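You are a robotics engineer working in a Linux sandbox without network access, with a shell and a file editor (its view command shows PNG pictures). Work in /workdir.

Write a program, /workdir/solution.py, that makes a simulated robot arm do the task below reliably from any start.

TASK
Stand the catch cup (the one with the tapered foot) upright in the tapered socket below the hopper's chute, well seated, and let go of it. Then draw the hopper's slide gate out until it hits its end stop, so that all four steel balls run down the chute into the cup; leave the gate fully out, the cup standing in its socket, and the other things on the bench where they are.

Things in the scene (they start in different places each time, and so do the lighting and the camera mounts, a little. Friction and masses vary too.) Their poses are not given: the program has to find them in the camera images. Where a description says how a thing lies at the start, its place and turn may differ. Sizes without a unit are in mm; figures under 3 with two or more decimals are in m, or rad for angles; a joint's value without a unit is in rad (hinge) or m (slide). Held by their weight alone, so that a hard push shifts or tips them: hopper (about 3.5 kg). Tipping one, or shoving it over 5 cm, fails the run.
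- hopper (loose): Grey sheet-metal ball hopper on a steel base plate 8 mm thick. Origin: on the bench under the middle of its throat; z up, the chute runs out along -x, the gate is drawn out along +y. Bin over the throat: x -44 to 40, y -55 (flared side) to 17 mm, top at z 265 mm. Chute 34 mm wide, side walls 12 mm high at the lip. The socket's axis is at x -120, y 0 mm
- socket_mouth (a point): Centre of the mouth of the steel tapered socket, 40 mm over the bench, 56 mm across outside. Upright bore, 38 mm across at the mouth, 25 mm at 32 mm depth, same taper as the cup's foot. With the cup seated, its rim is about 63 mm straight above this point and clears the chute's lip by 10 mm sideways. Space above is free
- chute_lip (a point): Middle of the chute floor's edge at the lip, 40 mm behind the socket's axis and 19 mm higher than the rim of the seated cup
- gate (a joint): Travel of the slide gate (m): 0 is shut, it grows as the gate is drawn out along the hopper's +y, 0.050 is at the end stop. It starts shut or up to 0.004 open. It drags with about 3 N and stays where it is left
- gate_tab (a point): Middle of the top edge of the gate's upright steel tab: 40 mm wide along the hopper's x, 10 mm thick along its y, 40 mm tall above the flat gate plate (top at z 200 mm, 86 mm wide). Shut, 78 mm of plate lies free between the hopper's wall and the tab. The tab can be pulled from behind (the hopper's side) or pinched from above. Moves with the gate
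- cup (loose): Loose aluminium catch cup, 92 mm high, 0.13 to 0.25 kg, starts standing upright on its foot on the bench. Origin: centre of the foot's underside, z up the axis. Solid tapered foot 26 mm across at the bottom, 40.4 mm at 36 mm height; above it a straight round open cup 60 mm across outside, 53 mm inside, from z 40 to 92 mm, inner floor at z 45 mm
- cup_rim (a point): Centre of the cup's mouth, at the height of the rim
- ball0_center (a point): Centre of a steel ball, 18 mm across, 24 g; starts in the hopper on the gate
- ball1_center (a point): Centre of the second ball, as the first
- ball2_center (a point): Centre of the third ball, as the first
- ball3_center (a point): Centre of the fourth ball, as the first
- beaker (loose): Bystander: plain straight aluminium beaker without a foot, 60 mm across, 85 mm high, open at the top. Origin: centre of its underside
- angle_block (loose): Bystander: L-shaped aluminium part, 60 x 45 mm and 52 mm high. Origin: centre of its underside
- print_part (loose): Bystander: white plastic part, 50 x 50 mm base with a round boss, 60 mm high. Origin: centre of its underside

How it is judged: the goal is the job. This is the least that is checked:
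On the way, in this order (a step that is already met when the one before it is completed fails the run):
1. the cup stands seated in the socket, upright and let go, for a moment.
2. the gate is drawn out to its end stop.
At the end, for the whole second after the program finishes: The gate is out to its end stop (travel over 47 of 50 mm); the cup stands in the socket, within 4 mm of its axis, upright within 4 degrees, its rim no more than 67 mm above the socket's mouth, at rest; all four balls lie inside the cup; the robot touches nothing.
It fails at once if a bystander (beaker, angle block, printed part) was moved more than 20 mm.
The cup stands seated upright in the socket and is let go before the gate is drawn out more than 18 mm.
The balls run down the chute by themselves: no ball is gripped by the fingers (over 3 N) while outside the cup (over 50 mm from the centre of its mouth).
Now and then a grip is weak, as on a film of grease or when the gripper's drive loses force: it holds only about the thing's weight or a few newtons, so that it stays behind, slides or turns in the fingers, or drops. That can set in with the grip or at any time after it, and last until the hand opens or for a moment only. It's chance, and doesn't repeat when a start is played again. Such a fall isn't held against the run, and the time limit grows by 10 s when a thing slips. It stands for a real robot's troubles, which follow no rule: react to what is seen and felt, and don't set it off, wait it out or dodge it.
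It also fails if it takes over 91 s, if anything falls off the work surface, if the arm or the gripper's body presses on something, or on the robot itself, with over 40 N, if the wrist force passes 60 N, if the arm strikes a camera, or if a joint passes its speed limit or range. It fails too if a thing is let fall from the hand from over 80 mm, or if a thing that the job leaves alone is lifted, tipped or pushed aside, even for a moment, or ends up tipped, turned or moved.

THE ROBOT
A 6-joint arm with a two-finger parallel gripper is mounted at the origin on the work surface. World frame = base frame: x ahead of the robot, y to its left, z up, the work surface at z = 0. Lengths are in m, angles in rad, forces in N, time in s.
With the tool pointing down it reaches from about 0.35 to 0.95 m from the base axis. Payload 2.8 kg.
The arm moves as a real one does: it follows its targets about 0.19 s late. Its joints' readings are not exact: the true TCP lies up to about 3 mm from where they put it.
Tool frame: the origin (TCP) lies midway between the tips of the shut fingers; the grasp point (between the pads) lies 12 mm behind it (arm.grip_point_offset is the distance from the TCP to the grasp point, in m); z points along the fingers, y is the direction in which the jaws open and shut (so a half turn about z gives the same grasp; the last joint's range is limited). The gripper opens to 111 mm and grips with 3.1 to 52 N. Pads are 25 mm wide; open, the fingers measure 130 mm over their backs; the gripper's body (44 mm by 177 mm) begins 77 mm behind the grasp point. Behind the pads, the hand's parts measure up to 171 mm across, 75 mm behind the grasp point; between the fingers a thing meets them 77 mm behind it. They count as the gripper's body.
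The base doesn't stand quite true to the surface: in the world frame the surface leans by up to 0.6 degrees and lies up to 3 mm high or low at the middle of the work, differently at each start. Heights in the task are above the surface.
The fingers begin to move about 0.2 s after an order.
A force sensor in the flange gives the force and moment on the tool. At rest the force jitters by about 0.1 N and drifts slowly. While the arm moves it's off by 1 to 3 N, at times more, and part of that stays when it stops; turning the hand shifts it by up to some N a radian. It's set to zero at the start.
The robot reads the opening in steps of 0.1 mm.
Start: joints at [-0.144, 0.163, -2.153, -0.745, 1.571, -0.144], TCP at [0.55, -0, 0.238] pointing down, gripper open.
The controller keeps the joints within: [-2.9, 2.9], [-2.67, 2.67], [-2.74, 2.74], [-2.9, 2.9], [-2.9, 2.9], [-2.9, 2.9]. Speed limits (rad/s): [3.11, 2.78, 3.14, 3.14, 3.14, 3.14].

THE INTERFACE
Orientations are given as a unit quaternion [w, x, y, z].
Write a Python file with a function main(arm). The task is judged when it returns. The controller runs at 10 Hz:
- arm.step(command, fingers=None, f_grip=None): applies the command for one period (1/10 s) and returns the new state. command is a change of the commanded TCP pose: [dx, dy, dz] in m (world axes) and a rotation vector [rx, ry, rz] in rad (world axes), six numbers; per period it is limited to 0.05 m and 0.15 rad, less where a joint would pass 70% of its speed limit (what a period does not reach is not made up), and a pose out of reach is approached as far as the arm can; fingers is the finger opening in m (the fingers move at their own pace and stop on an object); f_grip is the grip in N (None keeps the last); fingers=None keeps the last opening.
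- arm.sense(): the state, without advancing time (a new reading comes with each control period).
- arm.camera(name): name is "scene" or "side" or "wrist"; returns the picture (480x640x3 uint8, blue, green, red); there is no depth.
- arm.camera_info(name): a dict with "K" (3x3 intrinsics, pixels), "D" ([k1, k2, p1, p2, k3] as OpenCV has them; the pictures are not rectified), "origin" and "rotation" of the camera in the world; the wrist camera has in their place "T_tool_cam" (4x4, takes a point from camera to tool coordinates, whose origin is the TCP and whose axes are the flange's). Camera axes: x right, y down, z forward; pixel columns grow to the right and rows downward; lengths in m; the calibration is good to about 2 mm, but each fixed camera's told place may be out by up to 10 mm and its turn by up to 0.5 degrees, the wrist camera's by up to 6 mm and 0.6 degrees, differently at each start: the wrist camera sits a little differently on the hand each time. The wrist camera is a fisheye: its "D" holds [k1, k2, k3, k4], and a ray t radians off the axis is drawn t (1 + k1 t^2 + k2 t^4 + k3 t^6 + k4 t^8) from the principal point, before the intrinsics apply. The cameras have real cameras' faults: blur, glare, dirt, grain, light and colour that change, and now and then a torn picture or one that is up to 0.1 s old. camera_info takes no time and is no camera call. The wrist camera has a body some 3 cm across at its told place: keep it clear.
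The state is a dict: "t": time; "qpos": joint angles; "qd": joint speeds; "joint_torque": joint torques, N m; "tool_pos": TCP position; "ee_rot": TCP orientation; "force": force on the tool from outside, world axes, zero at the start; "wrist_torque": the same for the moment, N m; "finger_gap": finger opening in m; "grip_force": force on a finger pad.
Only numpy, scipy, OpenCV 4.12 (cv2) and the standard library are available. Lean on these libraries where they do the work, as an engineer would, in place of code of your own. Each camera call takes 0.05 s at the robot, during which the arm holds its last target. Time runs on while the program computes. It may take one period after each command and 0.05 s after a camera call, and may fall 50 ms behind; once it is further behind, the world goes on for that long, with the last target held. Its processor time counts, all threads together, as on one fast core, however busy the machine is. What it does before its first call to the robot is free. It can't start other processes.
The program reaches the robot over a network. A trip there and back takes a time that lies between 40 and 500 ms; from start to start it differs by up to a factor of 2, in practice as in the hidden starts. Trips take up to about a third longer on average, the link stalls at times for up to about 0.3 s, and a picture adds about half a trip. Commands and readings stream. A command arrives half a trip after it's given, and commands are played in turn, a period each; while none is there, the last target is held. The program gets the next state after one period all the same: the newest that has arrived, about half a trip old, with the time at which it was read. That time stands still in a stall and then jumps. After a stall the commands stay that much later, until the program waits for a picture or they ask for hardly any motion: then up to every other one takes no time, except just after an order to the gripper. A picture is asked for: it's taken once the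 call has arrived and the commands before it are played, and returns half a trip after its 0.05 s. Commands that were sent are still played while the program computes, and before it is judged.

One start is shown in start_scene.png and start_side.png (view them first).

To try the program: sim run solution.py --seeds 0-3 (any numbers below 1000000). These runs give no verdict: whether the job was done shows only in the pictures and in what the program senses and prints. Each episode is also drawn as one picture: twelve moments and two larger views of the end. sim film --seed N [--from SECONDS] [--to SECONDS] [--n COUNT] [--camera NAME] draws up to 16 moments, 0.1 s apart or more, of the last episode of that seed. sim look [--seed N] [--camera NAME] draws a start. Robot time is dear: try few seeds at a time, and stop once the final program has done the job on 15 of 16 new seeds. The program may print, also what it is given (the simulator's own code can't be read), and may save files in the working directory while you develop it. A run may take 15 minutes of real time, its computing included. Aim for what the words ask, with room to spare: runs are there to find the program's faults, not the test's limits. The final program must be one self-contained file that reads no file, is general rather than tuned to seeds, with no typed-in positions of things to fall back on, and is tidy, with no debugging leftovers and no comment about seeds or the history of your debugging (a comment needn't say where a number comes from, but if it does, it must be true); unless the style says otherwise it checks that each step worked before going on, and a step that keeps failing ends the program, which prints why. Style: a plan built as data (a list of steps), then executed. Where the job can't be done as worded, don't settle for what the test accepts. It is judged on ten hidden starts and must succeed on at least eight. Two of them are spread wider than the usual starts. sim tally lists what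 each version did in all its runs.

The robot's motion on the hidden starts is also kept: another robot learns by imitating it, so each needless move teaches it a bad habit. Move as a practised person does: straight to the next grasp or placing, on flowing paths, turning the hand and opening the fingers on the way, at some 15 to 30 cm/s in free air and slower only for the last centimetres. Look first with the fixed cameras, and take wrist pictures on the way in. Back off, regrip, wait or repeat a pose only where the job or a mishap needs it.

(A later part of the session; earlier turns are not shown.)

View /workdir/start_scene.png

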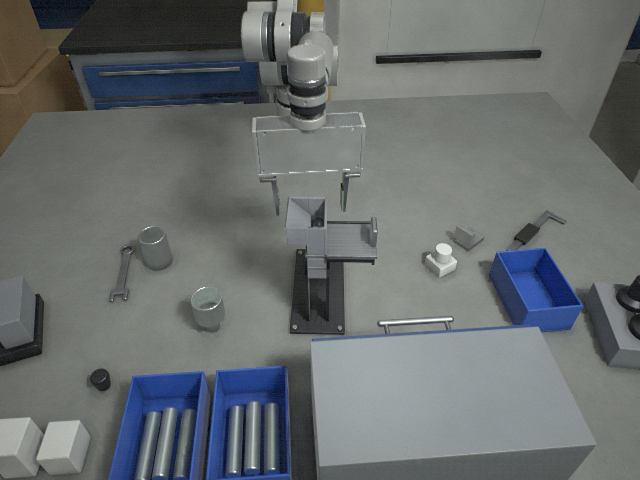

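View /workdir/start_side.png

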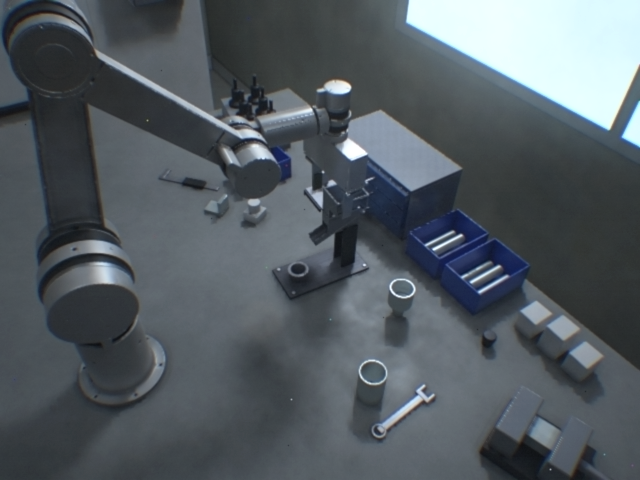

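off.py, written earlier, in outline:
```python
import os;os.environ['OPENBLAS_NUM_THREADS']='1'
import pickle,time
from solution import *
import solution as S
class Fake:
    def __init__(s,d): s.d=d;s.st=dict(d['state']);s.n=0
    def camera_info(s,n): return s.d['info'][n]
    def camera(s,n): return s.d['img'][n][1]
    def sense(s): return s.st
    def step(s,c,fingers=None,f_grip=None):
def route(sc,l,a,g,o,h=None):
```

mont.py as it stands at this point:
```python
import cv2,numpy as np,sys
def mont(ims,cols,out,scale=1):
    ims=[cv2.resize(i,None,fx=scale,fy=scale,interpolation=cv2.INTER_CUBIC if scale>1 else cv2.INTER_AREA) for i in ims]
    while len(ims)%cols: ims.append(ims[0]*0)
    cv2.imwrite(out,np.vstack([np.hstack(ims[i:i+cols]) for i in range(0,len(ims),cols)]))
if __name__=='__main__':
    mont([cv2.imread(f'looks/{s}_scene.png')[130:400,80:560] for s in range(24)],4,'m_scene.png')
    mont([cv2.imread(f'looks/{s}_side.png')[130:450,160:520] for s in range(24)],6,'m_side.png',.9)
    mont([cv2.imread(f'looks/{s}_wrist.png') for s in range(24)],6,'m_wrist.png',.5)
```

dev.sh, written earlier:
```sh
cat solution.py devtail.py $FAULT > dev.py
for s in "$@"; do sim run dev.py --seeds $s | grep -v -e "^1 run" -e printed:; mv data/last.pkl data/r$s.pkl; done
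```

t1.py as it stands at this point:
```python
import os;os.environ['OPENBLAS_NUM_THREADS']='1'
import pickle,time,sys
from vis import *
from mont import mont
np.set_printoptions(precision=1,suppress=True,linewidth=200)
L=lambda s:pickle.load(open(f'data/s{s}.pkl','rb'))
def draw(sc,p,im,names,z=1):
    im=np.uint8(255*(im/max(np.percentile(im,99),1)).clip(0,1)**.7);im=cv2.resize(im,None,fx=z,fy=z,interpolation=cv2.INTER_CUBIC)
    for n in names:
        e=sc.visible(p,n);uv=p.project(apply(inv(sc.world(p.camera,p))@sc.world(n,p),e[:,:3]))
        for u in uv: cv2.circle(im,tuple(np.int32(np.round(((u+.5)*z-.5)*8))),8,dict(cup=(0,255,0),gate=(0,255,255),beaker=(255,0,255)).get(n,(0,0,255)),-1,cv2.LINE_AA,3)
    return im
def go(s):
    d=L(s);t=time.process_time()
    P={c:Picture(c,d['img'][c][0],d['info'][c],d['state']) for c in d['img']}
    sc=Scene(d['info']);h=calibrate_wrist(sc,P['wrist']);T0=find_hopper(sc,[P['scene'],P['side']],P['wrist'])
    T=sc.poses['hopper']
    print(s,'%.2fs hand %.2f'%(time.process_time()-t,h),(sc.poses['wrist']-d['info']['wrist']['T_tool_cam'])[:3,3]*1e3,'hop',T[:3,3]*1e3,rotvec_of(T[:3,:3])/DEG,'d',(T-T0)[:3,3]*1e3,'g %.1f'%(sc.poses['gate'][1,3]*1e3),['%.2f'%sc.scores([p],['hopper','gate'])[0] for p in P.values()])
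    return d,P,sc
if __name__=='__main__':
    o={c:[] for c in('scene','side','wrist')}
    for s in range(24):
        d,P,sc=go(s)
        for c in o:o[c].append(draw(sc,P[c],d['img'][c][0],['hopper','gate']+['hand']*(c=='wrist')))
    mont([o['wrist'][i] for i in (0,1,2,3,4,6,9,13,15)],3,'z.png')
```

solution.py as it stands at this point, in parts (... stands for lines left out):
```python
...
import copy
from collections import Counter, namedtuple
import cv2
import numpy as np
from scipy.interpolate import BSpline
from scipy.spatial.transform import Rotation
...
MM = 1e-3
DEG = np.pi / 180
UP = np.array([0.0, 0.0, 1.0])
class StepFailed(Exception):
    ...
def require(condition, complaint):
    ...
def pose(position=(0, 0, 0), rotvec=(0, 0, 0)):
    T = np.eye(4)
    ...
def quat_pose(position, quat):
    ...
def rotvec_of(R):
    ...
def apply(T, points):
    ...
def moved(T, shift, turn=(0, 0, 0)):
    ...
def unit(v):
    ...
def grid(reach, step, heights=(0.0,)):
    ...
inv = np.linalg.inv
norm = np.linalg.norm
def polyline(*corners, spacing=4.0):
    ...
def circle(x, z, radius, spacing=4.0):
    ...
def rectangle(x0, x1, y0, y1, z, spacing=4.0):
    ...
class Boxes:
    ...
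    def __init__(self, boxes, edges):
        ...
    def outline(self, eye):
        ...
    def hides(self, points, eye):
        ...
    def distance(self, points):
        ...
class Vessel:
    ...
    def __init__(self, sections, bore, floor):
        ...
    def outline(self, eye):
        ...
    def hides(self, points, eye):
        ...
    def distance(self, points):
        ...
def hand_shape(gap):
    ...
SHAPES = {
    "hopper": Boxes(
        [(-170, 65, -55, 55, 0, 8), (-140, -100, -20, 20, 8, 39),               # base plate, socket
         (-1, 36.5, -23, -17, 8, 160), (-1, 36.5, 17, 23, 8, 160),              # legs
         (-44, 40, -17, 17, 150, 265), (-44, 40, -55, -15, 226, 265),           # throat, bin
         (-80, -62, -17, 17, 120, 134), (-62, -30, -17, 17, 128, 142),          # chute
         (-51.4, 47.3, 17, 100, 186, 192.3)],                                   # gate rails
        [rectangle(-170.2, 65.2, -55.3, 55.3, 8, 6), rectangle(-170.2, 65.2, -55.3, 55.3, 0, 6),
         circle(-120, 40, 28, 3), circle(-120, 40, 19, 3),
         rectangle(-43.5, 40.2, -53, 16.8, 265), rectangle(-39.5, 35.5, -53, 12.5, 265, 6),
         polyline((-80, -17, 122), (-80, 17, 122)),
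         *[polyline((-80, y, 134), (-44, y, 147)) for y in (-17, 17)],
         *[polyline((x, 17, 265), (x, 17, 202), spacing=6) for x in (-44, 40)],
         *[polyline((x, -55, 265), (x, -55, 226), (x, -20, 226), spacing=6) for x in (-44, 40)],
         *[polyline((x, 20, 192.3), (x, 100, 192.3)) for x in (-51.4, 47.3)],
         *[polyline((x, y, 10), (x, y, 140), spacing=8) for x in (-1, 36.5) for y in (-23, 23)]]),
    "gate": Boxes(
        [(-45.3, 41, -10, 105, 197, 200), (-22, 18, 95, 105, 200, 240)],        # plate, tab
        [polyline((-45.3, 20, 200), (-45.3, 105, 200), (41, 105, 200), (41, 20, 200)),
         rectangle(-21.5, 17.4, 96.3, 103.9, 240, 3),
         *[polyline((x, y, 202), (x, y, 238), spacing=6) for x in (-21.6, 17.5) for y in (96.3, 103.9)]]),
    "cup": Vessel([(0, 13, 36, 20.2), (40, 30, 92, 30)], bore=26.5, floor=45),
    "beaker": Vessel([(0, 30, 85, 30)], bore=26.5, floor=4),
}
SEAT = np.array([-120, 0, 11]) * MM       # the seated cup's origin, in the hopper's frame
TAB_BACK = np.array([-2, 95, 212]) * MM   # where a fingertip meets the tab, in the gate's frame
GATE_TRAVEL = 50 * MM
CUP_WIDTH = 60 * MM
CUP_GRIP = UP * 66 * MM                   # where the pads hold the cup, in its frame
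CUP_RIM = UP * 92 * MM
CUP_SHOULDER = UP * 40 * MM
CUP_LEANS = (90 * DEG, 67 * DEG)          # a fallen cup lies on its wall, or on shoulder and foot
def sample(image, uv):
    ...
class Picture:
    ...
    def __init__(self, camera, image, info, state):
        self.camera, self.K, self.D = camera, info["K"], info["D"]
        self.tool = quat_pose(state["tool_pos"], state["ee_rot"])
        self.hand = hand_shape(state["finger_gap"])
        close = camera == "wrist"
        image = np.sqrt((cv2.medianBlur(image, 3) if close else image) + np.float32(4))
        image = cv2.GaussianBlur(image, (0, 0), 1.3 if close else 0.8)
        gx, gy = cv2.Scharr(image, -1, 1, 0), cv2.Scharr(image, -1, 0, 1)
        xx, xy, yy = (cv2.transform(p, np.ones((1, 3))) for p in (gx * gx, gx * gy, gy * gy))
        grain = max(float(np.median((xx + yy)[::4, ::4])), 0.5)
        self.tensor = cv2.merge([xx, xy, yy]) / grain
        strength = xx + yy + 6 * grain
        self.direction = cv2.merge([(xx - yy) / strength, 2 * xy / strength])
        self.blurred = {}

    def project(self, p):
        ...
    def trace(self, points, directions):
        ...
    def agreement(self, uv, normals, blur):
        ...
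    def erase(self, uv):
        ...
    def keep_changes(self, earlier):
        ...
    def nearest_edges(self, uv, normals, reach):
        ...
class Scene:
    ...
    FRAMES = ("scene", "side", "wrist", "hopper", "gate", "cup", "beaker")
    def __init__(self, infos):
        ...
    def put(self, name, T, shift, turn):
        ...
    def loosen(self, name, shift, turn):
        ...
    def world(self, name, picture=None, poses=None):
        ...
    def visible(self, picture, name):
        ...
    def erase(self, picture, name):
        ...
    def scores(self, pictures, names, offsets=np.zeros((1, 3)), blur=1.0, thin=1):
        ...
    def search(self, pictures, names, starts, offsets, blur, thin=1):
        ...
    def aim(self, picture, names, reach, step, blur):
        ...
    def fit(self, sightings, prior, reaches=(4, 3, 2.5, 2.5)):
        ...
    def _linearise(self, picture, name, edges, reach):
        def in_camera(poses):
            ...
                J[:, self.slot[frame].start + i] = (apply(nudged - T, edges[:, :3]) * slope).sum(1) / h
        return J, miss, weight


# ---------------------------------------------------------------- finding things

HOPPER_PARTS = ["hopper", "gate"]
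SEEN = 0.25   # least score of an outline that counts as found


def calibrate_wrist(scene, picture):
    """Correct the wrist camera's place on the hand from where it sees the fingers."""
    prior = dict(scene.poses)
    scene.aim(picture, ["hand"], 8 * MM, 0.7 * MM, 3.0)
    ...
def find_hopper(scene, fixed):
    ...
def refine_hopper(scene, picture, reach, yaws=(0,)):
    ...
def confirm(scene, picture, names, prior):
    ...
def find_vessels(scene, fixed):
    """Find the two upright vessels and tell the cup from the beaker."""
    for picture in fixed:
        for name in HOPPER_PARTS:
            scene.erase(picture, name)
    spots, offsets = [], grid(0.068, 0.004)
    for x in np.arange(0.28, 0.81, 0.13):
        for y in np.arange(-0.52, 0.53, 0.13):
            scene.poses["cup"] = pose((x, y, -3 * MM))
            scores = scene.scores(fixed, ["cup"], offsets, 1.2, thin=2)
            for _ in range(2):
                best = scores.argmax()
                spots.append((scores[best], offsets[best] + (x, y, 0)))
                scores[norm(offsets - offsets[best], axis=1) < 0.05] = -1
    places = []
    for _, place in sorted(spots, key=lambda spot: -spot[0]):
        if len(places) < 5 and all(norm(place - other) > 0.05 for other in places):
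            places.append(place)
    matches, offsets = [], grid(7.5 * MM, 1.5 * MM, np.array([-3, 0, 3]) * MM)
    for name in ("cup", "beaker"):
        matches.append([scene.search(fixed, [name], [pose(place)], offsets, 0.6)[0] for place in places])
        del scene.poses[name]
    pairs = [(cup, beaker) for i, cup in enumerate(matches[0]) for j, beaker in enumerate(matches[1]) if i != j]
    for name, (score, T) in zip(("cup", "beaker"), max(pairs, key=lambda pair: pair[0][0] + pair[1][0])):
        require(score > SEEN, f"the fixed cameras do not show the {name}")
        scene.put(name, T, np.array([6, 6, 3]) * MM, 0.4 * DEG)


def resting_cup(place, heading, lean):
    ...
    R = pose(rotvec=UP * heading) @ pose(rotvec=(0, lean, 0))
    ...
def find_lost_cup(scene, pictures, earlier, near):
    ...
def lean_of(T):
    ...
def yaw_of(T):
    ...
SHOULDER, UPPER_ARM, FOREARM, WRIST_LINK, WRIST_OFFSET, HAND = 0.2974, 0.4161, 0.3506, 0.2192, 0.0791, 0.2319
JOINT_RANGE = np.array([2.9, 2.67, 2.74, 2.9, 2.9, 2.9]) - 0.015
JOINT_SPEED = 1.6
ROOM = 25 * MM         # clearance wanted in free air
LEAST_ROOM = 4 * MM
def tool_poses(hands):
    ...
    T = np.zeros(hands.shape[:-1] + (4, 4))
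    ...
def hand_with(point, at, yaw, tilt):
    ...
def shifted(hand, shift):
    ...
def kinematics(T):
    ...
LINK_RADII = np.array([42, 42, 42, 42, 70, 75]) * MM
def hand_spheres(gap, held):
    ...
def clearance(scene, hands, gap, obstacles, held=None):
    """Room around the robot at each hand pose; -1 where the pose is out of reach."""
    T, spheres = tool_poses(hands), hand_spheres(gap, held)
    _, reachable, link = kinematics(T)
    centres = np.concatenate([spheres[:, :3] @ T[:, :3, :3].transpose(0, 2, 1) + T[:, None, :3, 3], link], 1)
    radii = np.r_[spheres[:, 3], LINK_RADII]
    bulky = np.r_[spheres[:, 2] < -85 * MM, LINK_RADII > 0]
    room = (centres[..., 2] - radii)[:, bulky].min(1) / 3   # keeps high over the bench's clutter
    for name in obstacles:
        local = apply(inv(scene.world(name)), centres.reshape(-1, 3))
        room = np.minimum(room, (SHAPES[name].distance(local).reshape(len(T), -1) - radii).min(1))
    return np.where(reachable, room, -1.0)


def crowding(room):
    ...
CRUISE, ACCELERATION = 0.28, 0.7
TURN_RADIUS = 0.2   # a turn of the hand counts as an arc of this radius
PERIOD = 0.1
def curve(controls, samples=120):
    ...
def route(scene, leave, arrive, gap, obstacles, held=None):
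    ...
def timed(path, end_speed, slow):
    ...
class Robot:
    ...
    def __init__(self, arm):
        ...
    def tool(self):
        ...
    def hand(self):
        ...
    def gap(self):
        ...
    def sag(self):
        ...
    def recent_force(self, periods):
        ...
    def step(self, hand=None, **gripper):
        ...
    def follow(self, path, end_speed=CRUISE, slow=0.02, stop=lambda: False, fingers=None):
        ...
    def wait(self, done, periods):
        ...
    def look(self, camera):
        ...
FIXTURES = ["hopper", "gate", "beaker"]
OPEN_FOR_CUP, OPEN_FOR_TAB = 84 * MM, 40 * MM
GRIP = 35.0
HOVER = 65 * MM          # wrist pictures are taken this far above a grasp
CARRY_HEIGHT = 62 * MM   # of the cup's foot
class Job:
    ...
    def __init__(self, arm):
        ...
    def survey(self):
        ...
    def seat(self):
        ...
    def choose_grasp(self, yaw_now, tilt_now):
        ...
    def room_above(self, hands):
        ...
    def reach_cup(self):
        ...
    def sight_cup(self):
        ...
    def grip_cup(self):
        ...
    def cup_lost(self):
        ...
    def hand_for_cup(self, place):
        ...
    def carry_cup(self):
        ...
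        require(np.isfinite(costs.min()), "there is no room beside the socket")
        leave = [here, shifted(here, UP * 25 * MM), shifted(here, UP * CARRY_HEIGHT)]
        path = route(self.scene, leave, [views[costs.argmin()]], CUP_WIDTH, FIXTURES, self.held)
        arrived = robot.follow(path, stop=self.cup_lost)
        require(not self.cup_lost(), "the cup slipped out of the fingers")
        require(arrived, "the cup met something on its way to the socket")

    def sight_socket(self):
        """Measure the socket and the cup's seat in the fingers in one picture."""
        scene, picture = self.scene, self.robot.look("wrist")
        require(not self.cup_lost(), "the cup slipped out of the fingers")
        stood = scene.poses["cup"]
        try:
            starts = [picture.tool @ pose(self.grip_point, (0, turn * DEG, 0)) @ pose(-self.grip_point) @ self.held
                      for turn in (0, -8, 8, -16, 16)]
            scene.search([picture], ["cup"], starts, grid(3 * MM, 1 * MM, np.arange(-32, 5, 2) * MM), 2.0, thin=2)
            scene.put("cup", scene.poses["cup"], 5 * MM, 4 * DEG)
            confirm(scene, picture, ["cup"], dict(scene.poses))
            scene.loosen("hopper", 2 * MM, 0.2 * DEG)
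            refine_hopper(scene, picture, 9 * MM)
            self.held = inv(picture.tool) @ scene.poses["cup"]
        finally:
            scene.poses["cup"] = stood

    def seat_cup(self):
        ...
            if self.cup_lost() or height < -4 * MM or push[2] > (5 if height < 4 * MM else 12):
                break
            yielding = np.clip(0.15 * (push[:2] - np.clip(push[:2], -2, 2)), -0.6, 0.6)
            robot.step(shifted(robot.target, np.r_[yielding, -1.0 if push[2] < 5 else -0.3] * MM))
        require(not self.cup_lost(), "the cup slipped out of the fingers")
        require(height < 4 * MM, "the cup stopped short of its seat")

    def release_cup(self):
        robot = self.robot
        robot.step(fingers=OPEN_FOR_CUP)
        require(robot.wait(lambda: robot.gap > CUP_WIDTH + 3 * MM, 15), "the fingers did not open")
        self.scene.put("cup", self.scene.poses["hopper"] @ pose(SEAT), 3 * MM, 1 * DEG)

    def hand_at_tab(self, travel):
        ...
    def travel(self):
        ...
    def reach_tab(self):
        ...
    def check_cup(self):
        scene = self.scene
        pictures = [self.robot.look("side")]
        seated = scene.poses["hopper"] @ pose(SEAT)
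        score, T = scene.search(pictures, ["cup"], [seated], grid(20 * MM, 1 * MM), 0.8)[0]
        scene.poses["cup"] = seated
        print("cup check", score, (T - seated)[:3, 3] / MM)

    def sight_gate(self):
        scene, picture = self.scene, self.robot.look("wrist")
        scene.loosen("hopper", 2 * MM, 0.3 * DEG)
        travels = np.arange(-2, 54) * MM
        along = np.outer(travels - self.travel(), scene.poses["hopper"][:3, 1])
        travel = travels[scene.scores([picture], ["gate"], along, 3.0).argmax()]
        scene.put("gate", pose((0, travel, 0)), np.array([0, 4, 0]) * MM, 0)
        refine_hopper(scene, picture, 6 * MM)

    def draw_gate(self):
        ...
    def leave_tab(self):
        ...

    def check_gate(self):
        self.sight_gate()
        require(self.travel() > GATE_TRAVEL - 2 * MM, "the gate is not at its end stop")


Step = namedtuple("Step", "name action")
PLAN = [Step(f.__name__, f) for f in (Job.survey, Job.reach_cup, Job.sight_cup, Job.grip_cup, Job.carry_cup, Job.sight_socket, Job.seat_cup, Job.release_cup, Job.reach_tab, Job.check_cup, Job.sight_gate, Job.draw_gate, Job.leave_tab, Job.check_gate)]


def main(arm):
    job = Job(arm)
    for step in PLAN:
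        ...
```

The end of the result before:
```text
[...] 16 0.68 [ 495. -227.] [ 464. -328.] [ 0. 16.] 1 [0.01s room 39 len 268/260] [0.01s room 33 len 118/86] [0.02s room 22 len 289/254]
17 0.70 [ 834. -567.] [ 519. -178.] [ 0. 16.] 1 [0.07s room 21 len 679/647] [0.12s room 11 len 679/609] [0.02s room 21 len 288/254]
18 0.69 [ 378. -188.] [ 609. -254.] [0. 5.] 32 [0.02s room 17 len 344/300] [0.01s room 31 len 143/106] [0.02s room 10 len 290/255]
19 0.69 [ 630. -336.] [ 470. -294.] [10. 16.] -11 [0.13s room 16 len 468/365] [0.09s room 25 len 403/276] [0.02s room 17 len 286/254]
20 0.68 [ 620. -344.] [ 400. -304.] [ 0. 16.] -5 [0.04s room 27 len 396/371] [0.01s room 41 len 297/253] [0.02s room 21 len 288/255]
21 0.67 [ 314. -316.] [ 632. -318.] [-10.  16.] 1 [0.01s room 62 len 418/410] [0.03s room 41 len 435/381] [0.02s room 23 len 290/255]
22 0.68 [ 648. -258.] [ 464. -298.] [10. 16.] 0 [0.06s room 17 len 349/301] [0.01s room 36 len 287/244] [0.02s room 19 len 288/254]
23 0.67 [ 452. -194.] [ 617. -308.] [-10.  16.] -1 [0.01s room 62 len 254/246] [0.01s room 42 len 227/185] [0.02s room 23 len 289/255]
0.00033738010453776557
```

```bash
cd /workdir; cat > t3.py <<'E'
from off import *
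import sys
from multiprocessing import Pool
np.set_printoptions(precision=2)
TR={0:(462,-345,574,-300),1:(646,-209,423,-332),2:(611,-200,498,-312),3:(491,-222,648,-288),4:(518,-246,663,-271),5:(566,-248,428,-306),6:(493,-215,386,-198),7:(464,-189,565,-276),8:(649,-172,418,-266),9:(531,-399,646,-260),10:(615,-304,438,-289),11:(547,-326,441,-316),12:(429,-380,620,-260),13:(660,-250,440,-280),14:(382,-320,641,-258),15:(413,-184,611,-254),16:(495,-227,464,-328),17:(519,-177,452,-340),18:(378,-188,609,-254),19:(630,-336,470,-294),20:(620,-344,400,-304),21:(314,-316,632,-318),22:(648,-258,464,-298),23:(452,-194,617,-308)}
def one(a):
    s,(g,k,sig)=a
    d=pickle.load(open(f'data/s{s}.pkl','rb'));j=Job(Fake(d));j.survey();sc=j.scene;del sc.poses['cup'],sc.poses['beaker']
    F=j.first_pictures
    for p in F:
        xx,xy,yy=cv2.split(p.tensor);e=xx+yy;st=e+g+k*cv2.GaussianBlur(e,(0,0),sig);p.direction=cv2.merge([(xx-yy)/st,2*xy/st])
        for n in HOPPER_PARTS: sc.erase(p,n)
    sp=[];o=grid(.068,.004)
    for x in np.arange(.28,.81,.13):
        for y in np.arange(-.52,.53,.13):
            sp.append(sc.search(F,['cup'],[pose((x,y,-.003))],o,1.2,2)[0])
    sp.sort(key=lambda a:-a[0]);T=np.reshape(TR[s],(2,2))*MM
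    fs=[p[:3,3]*[1,1,0] for _,p in sp if norm(p[:2,3]-T,axis=1).min()>.05][:4];del sc.poses['cup'];R=[]
    for n in('cup','beaker'):
        R.append([sc.search(F,[n],[pose(p)],grid(.021 if i<2 and s in(0,17) else .0075,.0015,(-.003,0,.003)),.6)[0][0] for i,p in enumerate([(*T[0],0),(*T[1],0)]+fs)]);del sc.poses[n]
    R=np.array(R);return R[0,0],R[0,0]/R[0,2:].max(),R[1,1]/R[1,2:].max(),(R[0,0]+R[1,1])/(R[0,1]+R[1,0])
with Pool(4) as P:
  for prm in((6,0,2),(2,0,2),(2,.5,2.5),(2,1.5,2.5),(4,1.5,2.5),(1,1,2.5),(2,1,5)):
    r=np.array(P.map(one,[(s,prm) for s in range(24)]));print(prm,*[np.sort(r[:,i])[[0,1,2,12]] for i in range(4)],r.argmin(0))
E
python3 t3.py
```

```text
(6, 0, 2) [0.36 0.4  0.43 0.53] [1.1  1.16 1.23 1.75] [1.1  1.26 1.4  1.57] [1.15 1.16 1.18 1.26] [ 0  0 10  2]
(2, 0, 2) [0.4  0.44 0.47 0.57] [1.16 1.21 1.21 1.73] [1.16 1.27 1.36 1.62] [1.12 1.15 1.15 1.22] [ 0  0 10  2]
(2, 0.5, 2.5) [0.31 0.31 0.32 0.4 ] [1.31 1.32 1.35 1.71] [1.36 1.46 1.48 1.8 ] [1.18 1.2  1.22 1.32] [ 0 11 10  6]
(2, 1.5, 2.5) [0.21 0.22 0.22 0.28] [1.17 1.34 1.4  1.75] [1.28 1.43 1.61 1.93] [1.2  1.25 1.25 1.36] [9 1 1 6]
(4, 1.5, 2.5) [0.21 0.21 0.22 0.28] [1.16 1.34 1.39 1.75] [1.27 1.4  1.58 1.91] [1.2  1.25 1.26 1.37] [0 1 1 6]
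(1, 1, 2.5) [0.26 0.26 0.26 0.33] [1.32 1.38 1.38 1.72] [1.43 1.57 1.58 1.91] [1.19 1.23 1.23 1.34] [ 9 11 10  6]
(2, 1, 5) [0.26 0.26 0.26 0.34] [1.15 1.34 1.36 1.69] [1.31 1.43 1.59 1.95] [1.23 1.28 1.29 1.4 ] [0 1 1 6]
```

```bash
cd /workdir; cat > ed.py <<'E'
def edit(*pairs,f='solution.py'):
    s=open(f).read()
    for a,b in zip(pairs[::2],pairs[1::2]):
        assert s.count(a)==1,(s.count(a),a); s=s.replace(a,b)
    open(f,'w').write(s)
def between(a,b,new,f='solution.py'):
    s=open(f).read();i=s.index(a);j=s.index(b,i) if b else len(s);open(f,'w').write(s[:i]+new+s[j:])
E
python3 - <<'E'
from ed import *
edit("strength = xx + yy + 6 * grain","strength = (xx + yy + 0.6 * cv2.GaussianBlur(xx + yy, (0, 0), 4.0 if close else 2.5)) / 1.5 + grain",
"""offsets, 1.2, thin=2)
""","""offsets, 1.0, thin=2)
            scores[norm(offsets[:, :2] + (x, y), axis=1) > REACH] = -1
""","len(places) < 5","len(places) < 7","grid(7.5 * MM, 1.5 * MM,","grid(13.5 * MM, 1.5 * MM,",
"SEEN = 0.25 ","REACH = 0.9   # things are looked for up to this far from the robot's base\nSEEN = 0.25 ",
"""    _, reachable, link = kinematics(T)
""","""    joints, reachable, link = kinematics(T)
""","""    for name in obstacles:
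        local""","""    room = np.minimum(room, 12 * MM + 0.15 * (JOINT_RANGE - np.abs(joints)).min(1))
    for name in obstacles:
        local""",'''"""Room around the robot at each hand pose; -1 where''','''"""Room around the robot at each hand pose; less near a joint's limit, -1 where''')
E
python3 off.py
```

```text
0 0.82 [ 466. -344.] [ 574. -300.] [ 0. 10.] 14 [0.03s room 15 len 431/388] [0.01s room 16 len 303/260] [0.02s room 18 len 290/255]
1 0.81 [ 645. -210.] [ 423. -332.] [10. 16.] -11 [0.05s room 12 len 356/274] [0.01s room 29 len 249/207] [0.02s room 18 len 287/254]
2 0.80 [ 611. -200.] [ 497. -313.] [50. 24.] -19 [0.09s room 13 len 403/258] [0.12s room 14 len 424/252] [0.02s room 21 len 288/254]
3 0.80 [ 489. -222.] [ 647. -288.] [10. 10.] 22 [0.02s room 15 len 329/280] [0.01s room 18 len 226/186] [0.03s room 15 len 302/255]
4 0.81 [ 518. -246.] [ 663. -271.] [-10.  16.] 1 [0.01s room 13 len 317/293] [0.01s room 21 len 236/194] [0.02s room 22 len 289/254]
5 0.79 [ 566. -248.] [ 428. -306.] [10. 10.] 23 [0.02s room 16 len 344/296] [0.01s room 16 len 308/265] [0.02s room 17 len 290/255]
6 0.78 [ 491. -215.] [ 386. -197.] [ 0. 16.] 1 [0.01s room 50 len 258/250] [0.01s room 34 len 187/147] [0.02s room 22 len 289/254]
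7 0.78 [ 464. -189.] [ 565. -276.] [ 0. 16.] 6 [0.01s room 35 len 244/236] [0.01s room 32 len 164/125] [0.02s room 22 len 288/254]
8 0.78 [ 647. -172.] [ 418. -264.] [10. 10.] 15 [0.01s room 14 len 290/252] [0.01s room 21 len 283/240] [0.03s room 18 len 301/255]
9 0.77 [ 529. -400.] [ 646. -260.] [10. 16.] -5 [0.01s room 39 len 424/416] [0.01s room 32 len 363/318] [0.02s room 18 len 288/255]
10 0.77 [ 614. -304.] [ 438. -289.] [-10.  16.] -1 [0.03s room 12 len 389/346] [0.01s room 20 len 347/300] [0.02s room 23 len 289/254]
11 0.78 [ 550. -324.] [ 442. -314.] [10. 16.] -7 [0.01s room 34 len 354/345] [0.01s room 29 len 331/288] [0.02s room 18 len 287/254]
12 0.78 [ 429. -382.] [ 620. -260.] [ 0. 16.] 8 [0.01s room 22 len 425/416] [0.01s room 21 len 461/416] [0.02s room 22 len 289/254]
13 0.81 [ 660. -250.] [ 438. -281.] [ 0. 16.] 5 [0.06s room 13 len 402/313] [0.02s room 21 len 293/244] [0.02s room 22 len 288/254]
14 0.80 [ 380. -320.] [ 640. -259.] [10. 16.] -8 [0.01s room 40 len 387/379] [0.01s room 38 len 251/209] [0.02s room 17 len 287/255]
15 0.77 [ 412. -184.] [ 610. -254.] [10. 10.] 23 [0.01s room 23 len 267/259] [0.01s room 22 len 225/184] [0.02s room 17 len 289/254]
16 0.78 [ 495. -227.] [ 464. -328.] [-10.  16.] -9 [0.01s room 37 len 269/260] [0.01s room 27 len 130/95] [0.02s room 23 len 289/255]
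17 0.79 [ 519. -176.] [ 433. -362.] [ 0. 16.] 1 [0.01s room 39 len 223/216] [0.01s room 25 len 161/125] [0.02s room 21 len 288/254]
18 0.78 [ 378. -188.] [ 608. -254.] [0. 0.] 32 [0.02s room 16 len 345/301] [0.02s room 20 len 167/107] [0.02s room 10 len 290/256]
19 0.78 [ 630. -338.] [ 470. -294.] [10. 16.] 9 [0.13s room 16 len 469/366] [0.08s room 25 len 366/251] [0.03s room 24 len 297/254]
20 0.76 [ 622. -342.] [ 402. -304.] [ 0. 16.] -5 [0.05s room 26 len 400/369] [0.01s room 28 len 296/253] [0.02s room 21 len 288/255]
21 0.80 [ 314. -316.] [ 631. -319.] [10. 10.] 21 [0.01s room 26 len 418/410] [0.01s room 22 len 421/375] [0.02s room 19 len 290/255]
22 0.80 [ 649. -258.] [ 459. -302.] [10. 16.] 0 [0.07s room 17 len 361/302] [0.01s room 23 len 288/245] [0.02s room 19 len 288/254]
23 0.78 [ 452. -192.] [ 615. -306.] [-10.  16.] 0 [0.01s room 30 len 252/244] [0.01s room 28 len 226/184] [0.02s room 23 len 290/255]
0.00033738010453776557
```

```bash
cd /workdir; cat > an.py <<'E'
import os;os.environ['OPENBLAS_NUM_THREADS']='1'
import pickle,sys
from solution import *
from mont import mont
np.set_printoptions(precision=1,suppress=True,linewidth=200)
def draw(sc,p,im,names):
    im=np.uint8(255*(im/max(np.percentile(im,99),1)).clip(0,1)**.8)
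    for n in names:
        e=sc.visible(p,n);uv=p.project(apply(inv(sc.world(p.camera,p))@sc.world(n,p),e[:,:3]))
        for u in uv: cv2.circle(im,tuple(np.int32(np.round(u*8))),8,dict(cup=(0,255,0),gate=(0,255,255),beaker=(255,0,255)).get(n,(0,0,255)),-1,cv2.LINE_AA,3)
    return im
def load(s): return pickle.load(open(f'data/r{s}.pkl','rb'))
def snaps(R):
    for i,poses,held,cov in R['snaps']:
        st,c,im,state=R['pics'][i];sc=Scene(R['info']);sc.poses=dict(poses);sc.cov=cov;p=Picture(c,im,R['info'][c],state)
        if st=='sight_socket':sc.poses['cup']=p.tool@held
        yield st,sc,p,im
def pics(seeds,only=None,cols=3,scale=1):
    o=[]
    for s in seeds:
      for st,sc,p,im in snaps(load(s)):
        if (only and st not in only) or (not only and st=='survey'):continue
        im=draw(sc,p,im,[n for n in('hopper','gate','cup') if n in sc.poses])
        cv2.putText(im,f'{s} {st} '+' '.join('%.2f'%sc.scores([p],[n])[0] for n in('hopper','gate','cup') if n in sc.poses),(5,470),0,.6,(0,255,255),2);o.append(im)
    mont(o,cols,'z.png',scale)
def trace(s,steps):
    R=load(s);c=np.array([.5495,.0001,.2378]);H={R['pics'][i][0]:p['hopper'] for i,p,*_ in R['snaps']}
    for st,d,k,x in R['log']:
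        c=c+d[:3]
        if st in steps:
            T=inv(H['sight_gate' if 'cup' not in st else 'sight_socket'] if 'sight_socket' in H else H['survey']);print(st,'%.2f'%x['t'],apply(T,c)/MM,apply(T,x['tool_pos'])/MM,T[:3,:3]@x['force'],'%.1f %.1f'%(x['finger_gap']/MM,x['grip_force']))
E
time bash dev.sh 6; python3 -c "
from an import *
pics([6]);trace(6,['grip_cup','carry_cup','seat_cup','release_cup','draw_gate','leave_tab'])"
```

View /workdir/z.png

```text
seed 6: ran (17.17 s, 0.95 s of it while the program computed)
  peaks (forces smoothed over 0.04 s; joint_speed as a share of its limit): {'wrist_N': 22.85, 'joint_speed': 0.46}
    0.6 survey qd 0.001 hop [665.7 -28.7   0.3] [ 0.2  0.2 -0.9] gate 2.6 cup [ 491.  -214.5    3. ] 0
    3.0 reach_cup [ 0. 16.] 0
    3.4 sight_cup qd 0.034 hop [665.8 -28.7   0.4] [ 0.2  0.2 -0.9] gate 2.6 cup [ 489.  -215.3    1.8] 0
    4.8 grip_cup  held [-18.2  -0.   51.9] [15.8  0. ]
    6.5 sight_socket qd 0.019 hop [665.8 -27.5   0.4] [ 0.2  0.2 -0.8] gate 2.6 cup [ 489.  -215.3    1.8] 0 held [-15.7  -0.8  50.3] [15.8  0.4]
    8.7 seat_cup 
    cup check 0.5006514329176682 [-2. -2.  0.]
    11.2 check_cup qd 0.272 hop [665.8 -27.5   0.4] [ 0.2  0.2 -0.8] gate 2.6 cup [545.9 -25.9  11.9] 0
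    11.7 sight_gate qd 0.005 hop [667.9 -28.   -0.4] [ 0.3  0.3 -0.9] gate 5.1
    15.8 check_gate qd 0.044 hop [667.6 -27.6   0.7] [ 0.4  0.1 -0.8] gate 50.4
seed 6 drawn, picture: /workdir/pics/film_27_6.png
grip_cup 3.49 [-170.2 -189.1  119.1] [-167.8 -189.2  125.9] [ 0.6 -0.3  0.5] 84.0 0.0
grip_cup 3.61 [-172.  -189.4  109.1] [-168.3 -189.2  124.9] [ 0.3 -0.9  0.6] 84.0 0.0
grip_cup 3.70 [-173.2 -189.7   93.9] [-168.5 -189.3  124. ] [-0.2 -0.1  0.3] 84.0 0.0
grip_cup 3.81 [-173.2 -189.7   81.2] [-169.  -189.8  120.4] [ 0.2 -0.6  1.2] 84.0 0.0
grip_cup 3.88 [-173.1 -189.7   72. ] [-169.7 -190.1  115.1] [-0.4  0.2  1.3] 84.0 0.0
grip_cup 4.00 [-173.1 -189.8   64.1] [-171.7 -190.    98.5] [-0.5  0.1  1.3] 84.0 0.0
grip_cup 4.10 [-173.1 -189.8   56.3] [-174.2 -188.7   83.6] [-0.  -0.5  0.6] 84.0 0.0
grip_cup 4.20 [-173.1 -189.8   52.8] [-176.5 -187.2   71.8] [1.1 0.3 0.5] 84.0 0.0
grip_cup 4.29 [-173.1 -189.8   52.8] [-177.  -186.8   64.1] [-0.3  0.3  1.2] 84.0 0.0
grip_cup 4.41 [-173.1 -189.8   52.8] [-176.  -187.5   56.8] [-0.3  0.4  0.1] 84.0 0.0
grip_cup 4.50 [-173.1 -189.8   52.8] [-175.  -188.2   53.4] [ 0.3 -1.  -0.2] 84.0 0.0
grip_cup 4.60 [-173.1 -189.8   52.8] [-174.  -188.9   52.9] [-0.7 -1.   1.2] 81.3 0.0
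grip_cup 4.71 [-173.1 -189.8   52.8] [-173.1 -189.6   53.7] [-0.8 -0.3  0.6] 69.7 0.0
grip_cup 4.81 [-173.1 -189.8   52.8] [-172.7 -189.8   54. ] [-1.4 -0.5  0. ] 58.6 35.1
carry_cup 4.88 [-173.1 -189.8   56.3] [-172.6 -189.9   54. ] [-0.9  0.3 -1.6] 58.6 35.0
carry_cup 5.01 [-173.1 -189.7   66.8] [-172.5 -189.9   54.1] [-1.4  0.2  0.2] 58.3 35.0
carry_cup 5.10 [-173.2 -189.7   84.2] [-172.5 -190.    54.1] [-1.3  0.1 -0.5] 58.3 35.0
carry_cup 5.20 [-173.2 -189.2  100.1] [-172.3 -190.1   54.9] [-1.1 -0.2 -2. ] 58.3 35.0
carry_cup 5.28 [-173.1 -181.6  110. ] [-171.7 -190.5   59.4] [-0.3  0.4 -2.8] 58.3 35.0
carry_cup 5.41 [-172.6 -163.8  114.8] [-170.4 -191.4   77.4] [ 1.2  0.4 -2.1] 58.3 35.0
carry_cup 5.50 [-171.9 -138.3  115.3] [-169.7 -191.9   93.6] [ 0.5 -0.4  0.5] 58.3 35.0
carry_cup 5.60 [-171.1 -110.3  115.5] [-169.4 -189.1  108.1] [ 0.  -1.2  0.1] 58.3 35.0
carry_cup 5.70 [-170.4  -85.9  115.7] [-169.6 -175.6  115.4] [-0.8 -0.3  0.5] 58.3 35.0
carry_cup 5.81 [-170.   -68.5  115.9] [-170.6 -150.2  114.6] [-1.2 -1.  -0.2] 58.3 35.0
carry_cup 5.88 [-169.7  -58.   116. ] [-169.7 -131.1  115.7] [ 1.2  0.4 -1.7] 58.3 35.0
carry_cup 6.01 [-169.6  -54.5  116. ] [-167.8 -100.7  118.2] [-0.7  0.6 -1.2] 58.3 35.0
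seat_cup 6.63 [-167.4  -52.   115.9] [-168.9  -55.4  116.9] [-0.6 -0.8 -2. ] 58.3 35.0
seat_cup 6.73 [-161.   -44.8  115.5] [-168.9  -55.   116.8] [-0.1 -0.4 -1.7] 58.3 35.0
seat_cup 6.80 [-150.2  -32.7  114.5] [-168.9  -54.4  116.7] [-0.1 -0.1 -1.5] 58.3 35.0
seat_cup 6.93 [-137.8  -18.7  112.5] [-167.9  -50.2  116.5] [-0.6 -0.2 -0.8] 58.3 35.0
seat_cup 7.03 [-127.6   -7.2  109.4] [-162.   -44.7  116.6] [-1.8 -0.3 -0.6] 58.3 35.0
seat_cup 7.13 [-120.9    0.2  104.3] [-151.   -33.8  115.5] [-0.3 -0.1 -0.1] 58.3 35.0
seat_cup 7.23 [-120.     1.2   97.1] [-140.3  -22.1  113.9] [-0.5  0.2 -1.8] 58.3 35.0
seat_cup 7.33 [-120.     1.2   90. ] [-131.5  -12.1  111.5] [-0.2  0.5 -0.3] 58.3 35.0
seat_cup 7.42 [-120.     1.1   85.8] [-124.4   -3.8  107. ] [1.  1.7 0. ] 58.3 35.0
seat_cup 7.53 [-120.     1.1   81.9] [-122.5    0.4   97.6] [-0.  -0.5 -1.9] 58.3 35.0
seat_cup 7.63 [-119.9    1.1   78.1] [-121.4    1.    91. ] [ 0.7 -0.2 -1.1] 58.3 35.0
seat_cup 7.72 [-119.9    1.1   74.2] [-121.     0.9   86.2] [ 0.5  0.2 -0.2] 58.3 35.0
seat_cup 7.82 [-119.9    1.1   70.4] [-120.3    0.7   83.2] [ 0.2  0.1 -1.1] 58.3 35.0
seat_cup 7.90 [-119.9    1.1   67.7] [-119.8    0.6   80.9] [-0.  -0.9  0. ] 58.3 35.0
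seat_cup 8.03 [-119.9    1.1   66.7] [-119.2    0.2   76.6] [ 0.4 -3.  -0.2] 58.3 35.0
seat_cup 8.12 [-119.9    1.    65.7] [-119.2   -0.1   73.5] [ 0.1 -5.5  1.4] 58.3 35.0
seat_cup 8.20 [-119.9    0.6   64.7] [-119.4   -0.1   70.5] [ 0.7 -4.7  1. ] 58.3 35.0
seat_cup 8.32 [-119.9    0.2   63.7] [-119.6   -0.    67.8] [ 1.  -3.9  1. ] 58.3 35.0
seat_cup 8.43 [-119.9   -0.    62.7] [-119.5   -0.1   66.9] [ 0.2 -3.7  1.2] 58.3 35.0
seat_cup 8.53 [-119.9   -0.2   61.7] [-119.4   -0.1   66.1] [-0.4 -4.   1.6] 58.3 35.0
seat_cup 8.63 [-119.9   -0.4   60.7] [-119.4   -0.1   65. ] [-0.1 -4.   1.7] 58.3 35.0
seat_cup 8.73 [-119.8   -0.6   59.7] [-119.1    0.1   64.2] [-0.2 -4.5  5.8] 58.3 35.0
release_cup 8.82 [-119.8   -0.6   59.7] [-118.8    0.1   63.7] [-1.  -4.8  7.5] 58.3 35.0
release_cup 8.93 [-119.8   -0.6   59.7] [-118.6    0.1   62.9] [-2.9 -5.2 11.8] 58.3 35.0
release_cup 9.00 [-119.8   -0.6   59.7] [-118.4    0.1   62.7] [-7.4 -4.  18.5] 58.3 35.0
release_cup 9.12 [-119.8   -0.6   59.7] [-118.5    0.5   62.3] [-1.1 -0.4  0.7] 59.7 0.5
release_cup 9.23 [-119.8   -0.6   59.7] [-118.7    1.2   61.5] [-0.4 -1.1  0.6] 70.6 0.0
draw_gate 11.76 [ -4.4 108.8 259.3] [ -4.3 108.3 263.4] [-0.2  0.2  0.5] 40.0 0.0
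draw_gate 11.84 [ -3.8 109.3 249.6] [ -4.3 108.4 263.3] [-0.2 -0.2  0.4] 40.0 0.0
draw_gate 11.93 [ -2.9 110.  235.5] [ -4.3 108.4 263. ] [-0.1 -0.5  0.6] 40.0 0.0
draw_gate 12.06 [ -2.4 110.3 224. ] [ -3.2 108.7 260.1] [-1.8 -0.7  0.9] 40.0 0.0
draw_gate 12.15 [ -2.3 110.8 215.9] [ -0.6 109.2 254.2] [-0.4  0.1  1.4] 40.0 0.0
draw_gate 12.22 [ -2.3 113.1 211.6] [ -1.1 109.6 243.7] [-0.4  0.1  1.3] 40.0 0.0
draw_gate 12.22 [ -2.3 116.8 211. ] [ -1.1 109.6 243.7] [-0.4  0.1  1.3] 40.0 0.0
draw_gate 12.46 [ -2.3 120.7 211. ] [ -2.  110.9 217.5] [-0.2 -0.2  0.4] 40.0 0.0
draw_gate 12.56 [ -2.3 124.6 211. ] [ -2.  112.4 213.5] [ 0.2 -0.5  0.5] 40.0 0.0
draw_gate 12.66 [ -2.3 128.4 211. ] [ -1.7 115.  212.6] [-0.5 -0.9  0.2] 40.0 0.0
draw_gate 12.74 [ -2.3 132.3 211. ] [ -1.8 117.8 212.4] [-0.8 -0.6 -0.2] 40.0 0.0
draw_gate 12.86 [ -2.3 136.2 211. ] [ -2.1 121.7 212. ] [ 0.9 -3.2  2.5] 40.0 1.7
draw_gate 12.95 [ -2.3 140.  211. ] [ -2.8 125.1 211.2] [ 1.4 -3.7  3.4] 40.0 1.7
draw_gate 13.05 [ -2.3 143.9 211. ] [ -3.5 129.  210. ] [ 1.8 -4.1  1.7] 40.0 1.7
draw_gate 13.16 [ -2.3 147.8 211. ] [ -3.4 133.4 209.9] [-3.  -3.1 -0.9] 40.0 1.7
draw_gate 13.24 [ -2.3 151.6 211. ] [ -2.8 136.7 210.2] [-1.9 -4.  -2.3] 40.0 1.7
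draw_gate 13.36 [ -2.3 155.5 211. ] [ -2.1 141.3 210.9] [-1.6 -4.2 -3.1] 40.0 1.6
draw_gate 13.45 [ -2.3 159.2 211. ] [ -1.9 144.8 211.2] [-1.3 -4.  -3.8] 40.0 1.7
draw_gate 13.55 [ -2.3 161.2 211. ] [ -1.8 148.7 211.5] [-1.1 -4.2 -3.2] 40.0 1.7
draw_gate 13.64 [ -2.3 161.9 211. ] [ -1.8 152.2 211.6] [-0.2 -4.1 -2.9] 40.0 1.7
draw_gate 13.76 [ -2.3 162.6 211. ] [ -1.7 156.6 211.8] [-1.2 -3.6 -1.1] 40.0 1.6
draw_gate 13.86 [ -2.3 163.3 211. ] [ -1.6 159.4 211.9] [-0.8 -3.9 -0.6] 40.0 1.5
draw_gate 13.96 [ -2.3 164.  211. ] [ -1.6 160.9 211.9] [-0.5 -3.7 -2.3] 40.0 1.5
draw_gate 14.03 [ -2.3 164.7 211. ] [ -1.6 161.7 211.9] [-0.2 -3.8 -1.8] 40.0 1.5
draw_gate 14.15 [ -2.3 165.4 211. ] [ -1.6 162.6 211.9] [ 0.1 -3.4 -1.2] 40.0 1.5
draw_gate 14.26 [ -2.3 166.1 211. ] [ -1.6 163.3 211.9] [ 0.3 -3.4 -1.4] 40.0 1.5
draw_gate 14.35 [ -2.3 166.8 211. ] [ -1.6 164.  211.9] [ 0.8 -3.1 -1. ] 40.0 1.5
draw_gate 14.46 [ -2.3 167.5 211. ] [ -1.6 164.6 211.9] [-0.5 -5.8 -0. ] 40.0 3.1
draw_gate 14.54 [ -2.3 168.2 211. ] [ -1.7 164.9 211.8] [-1.5 -6.9  0.5] 40.1 3.4
leave_tab 14.59 [ -2.3 165.3 211.2] [ -1.7 165.2 211.7] [-1.8 -6.9  0.7] 40.1 3.5
leave_tab 14.59 [ -2.3 159.1 214.7] [ -1.7 165.2 211.7] [-1.8 -6.9  0.7] 40.1 3.5
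leave_tab 14.86 [ -2.3 158.2 224.2] [ -1.8 166.9 211.6] [-2.4 -7.3  1.5] 40.1 3.5
leave_tab 14.95 [ -2.4 158.3 239.6] [ -1.8 167.3 211.7] [-2.1 -7.1  1.2] 40.1 3.5
leave_tab 15.05 [ -2.5 158.4 254.3] [ -1.8 167.3 211.7] [-2.2 -7.2  1.5] 40.1 3.5
leave_tab 15.14 [ -2.5 158.4 263. ] [ -1.8 167.3 211.6] [ 1.6 -5.6  4.7] 40.1 2.9
leave_tab 15.25 [ -2.5 158.4 266. ] [ -3.3 166.9 211.1] [ 0.3  0.6 -0.2] 40.0 0.0

real	0m23.869s
user	0m0.031s
sys	0m0.010s
```

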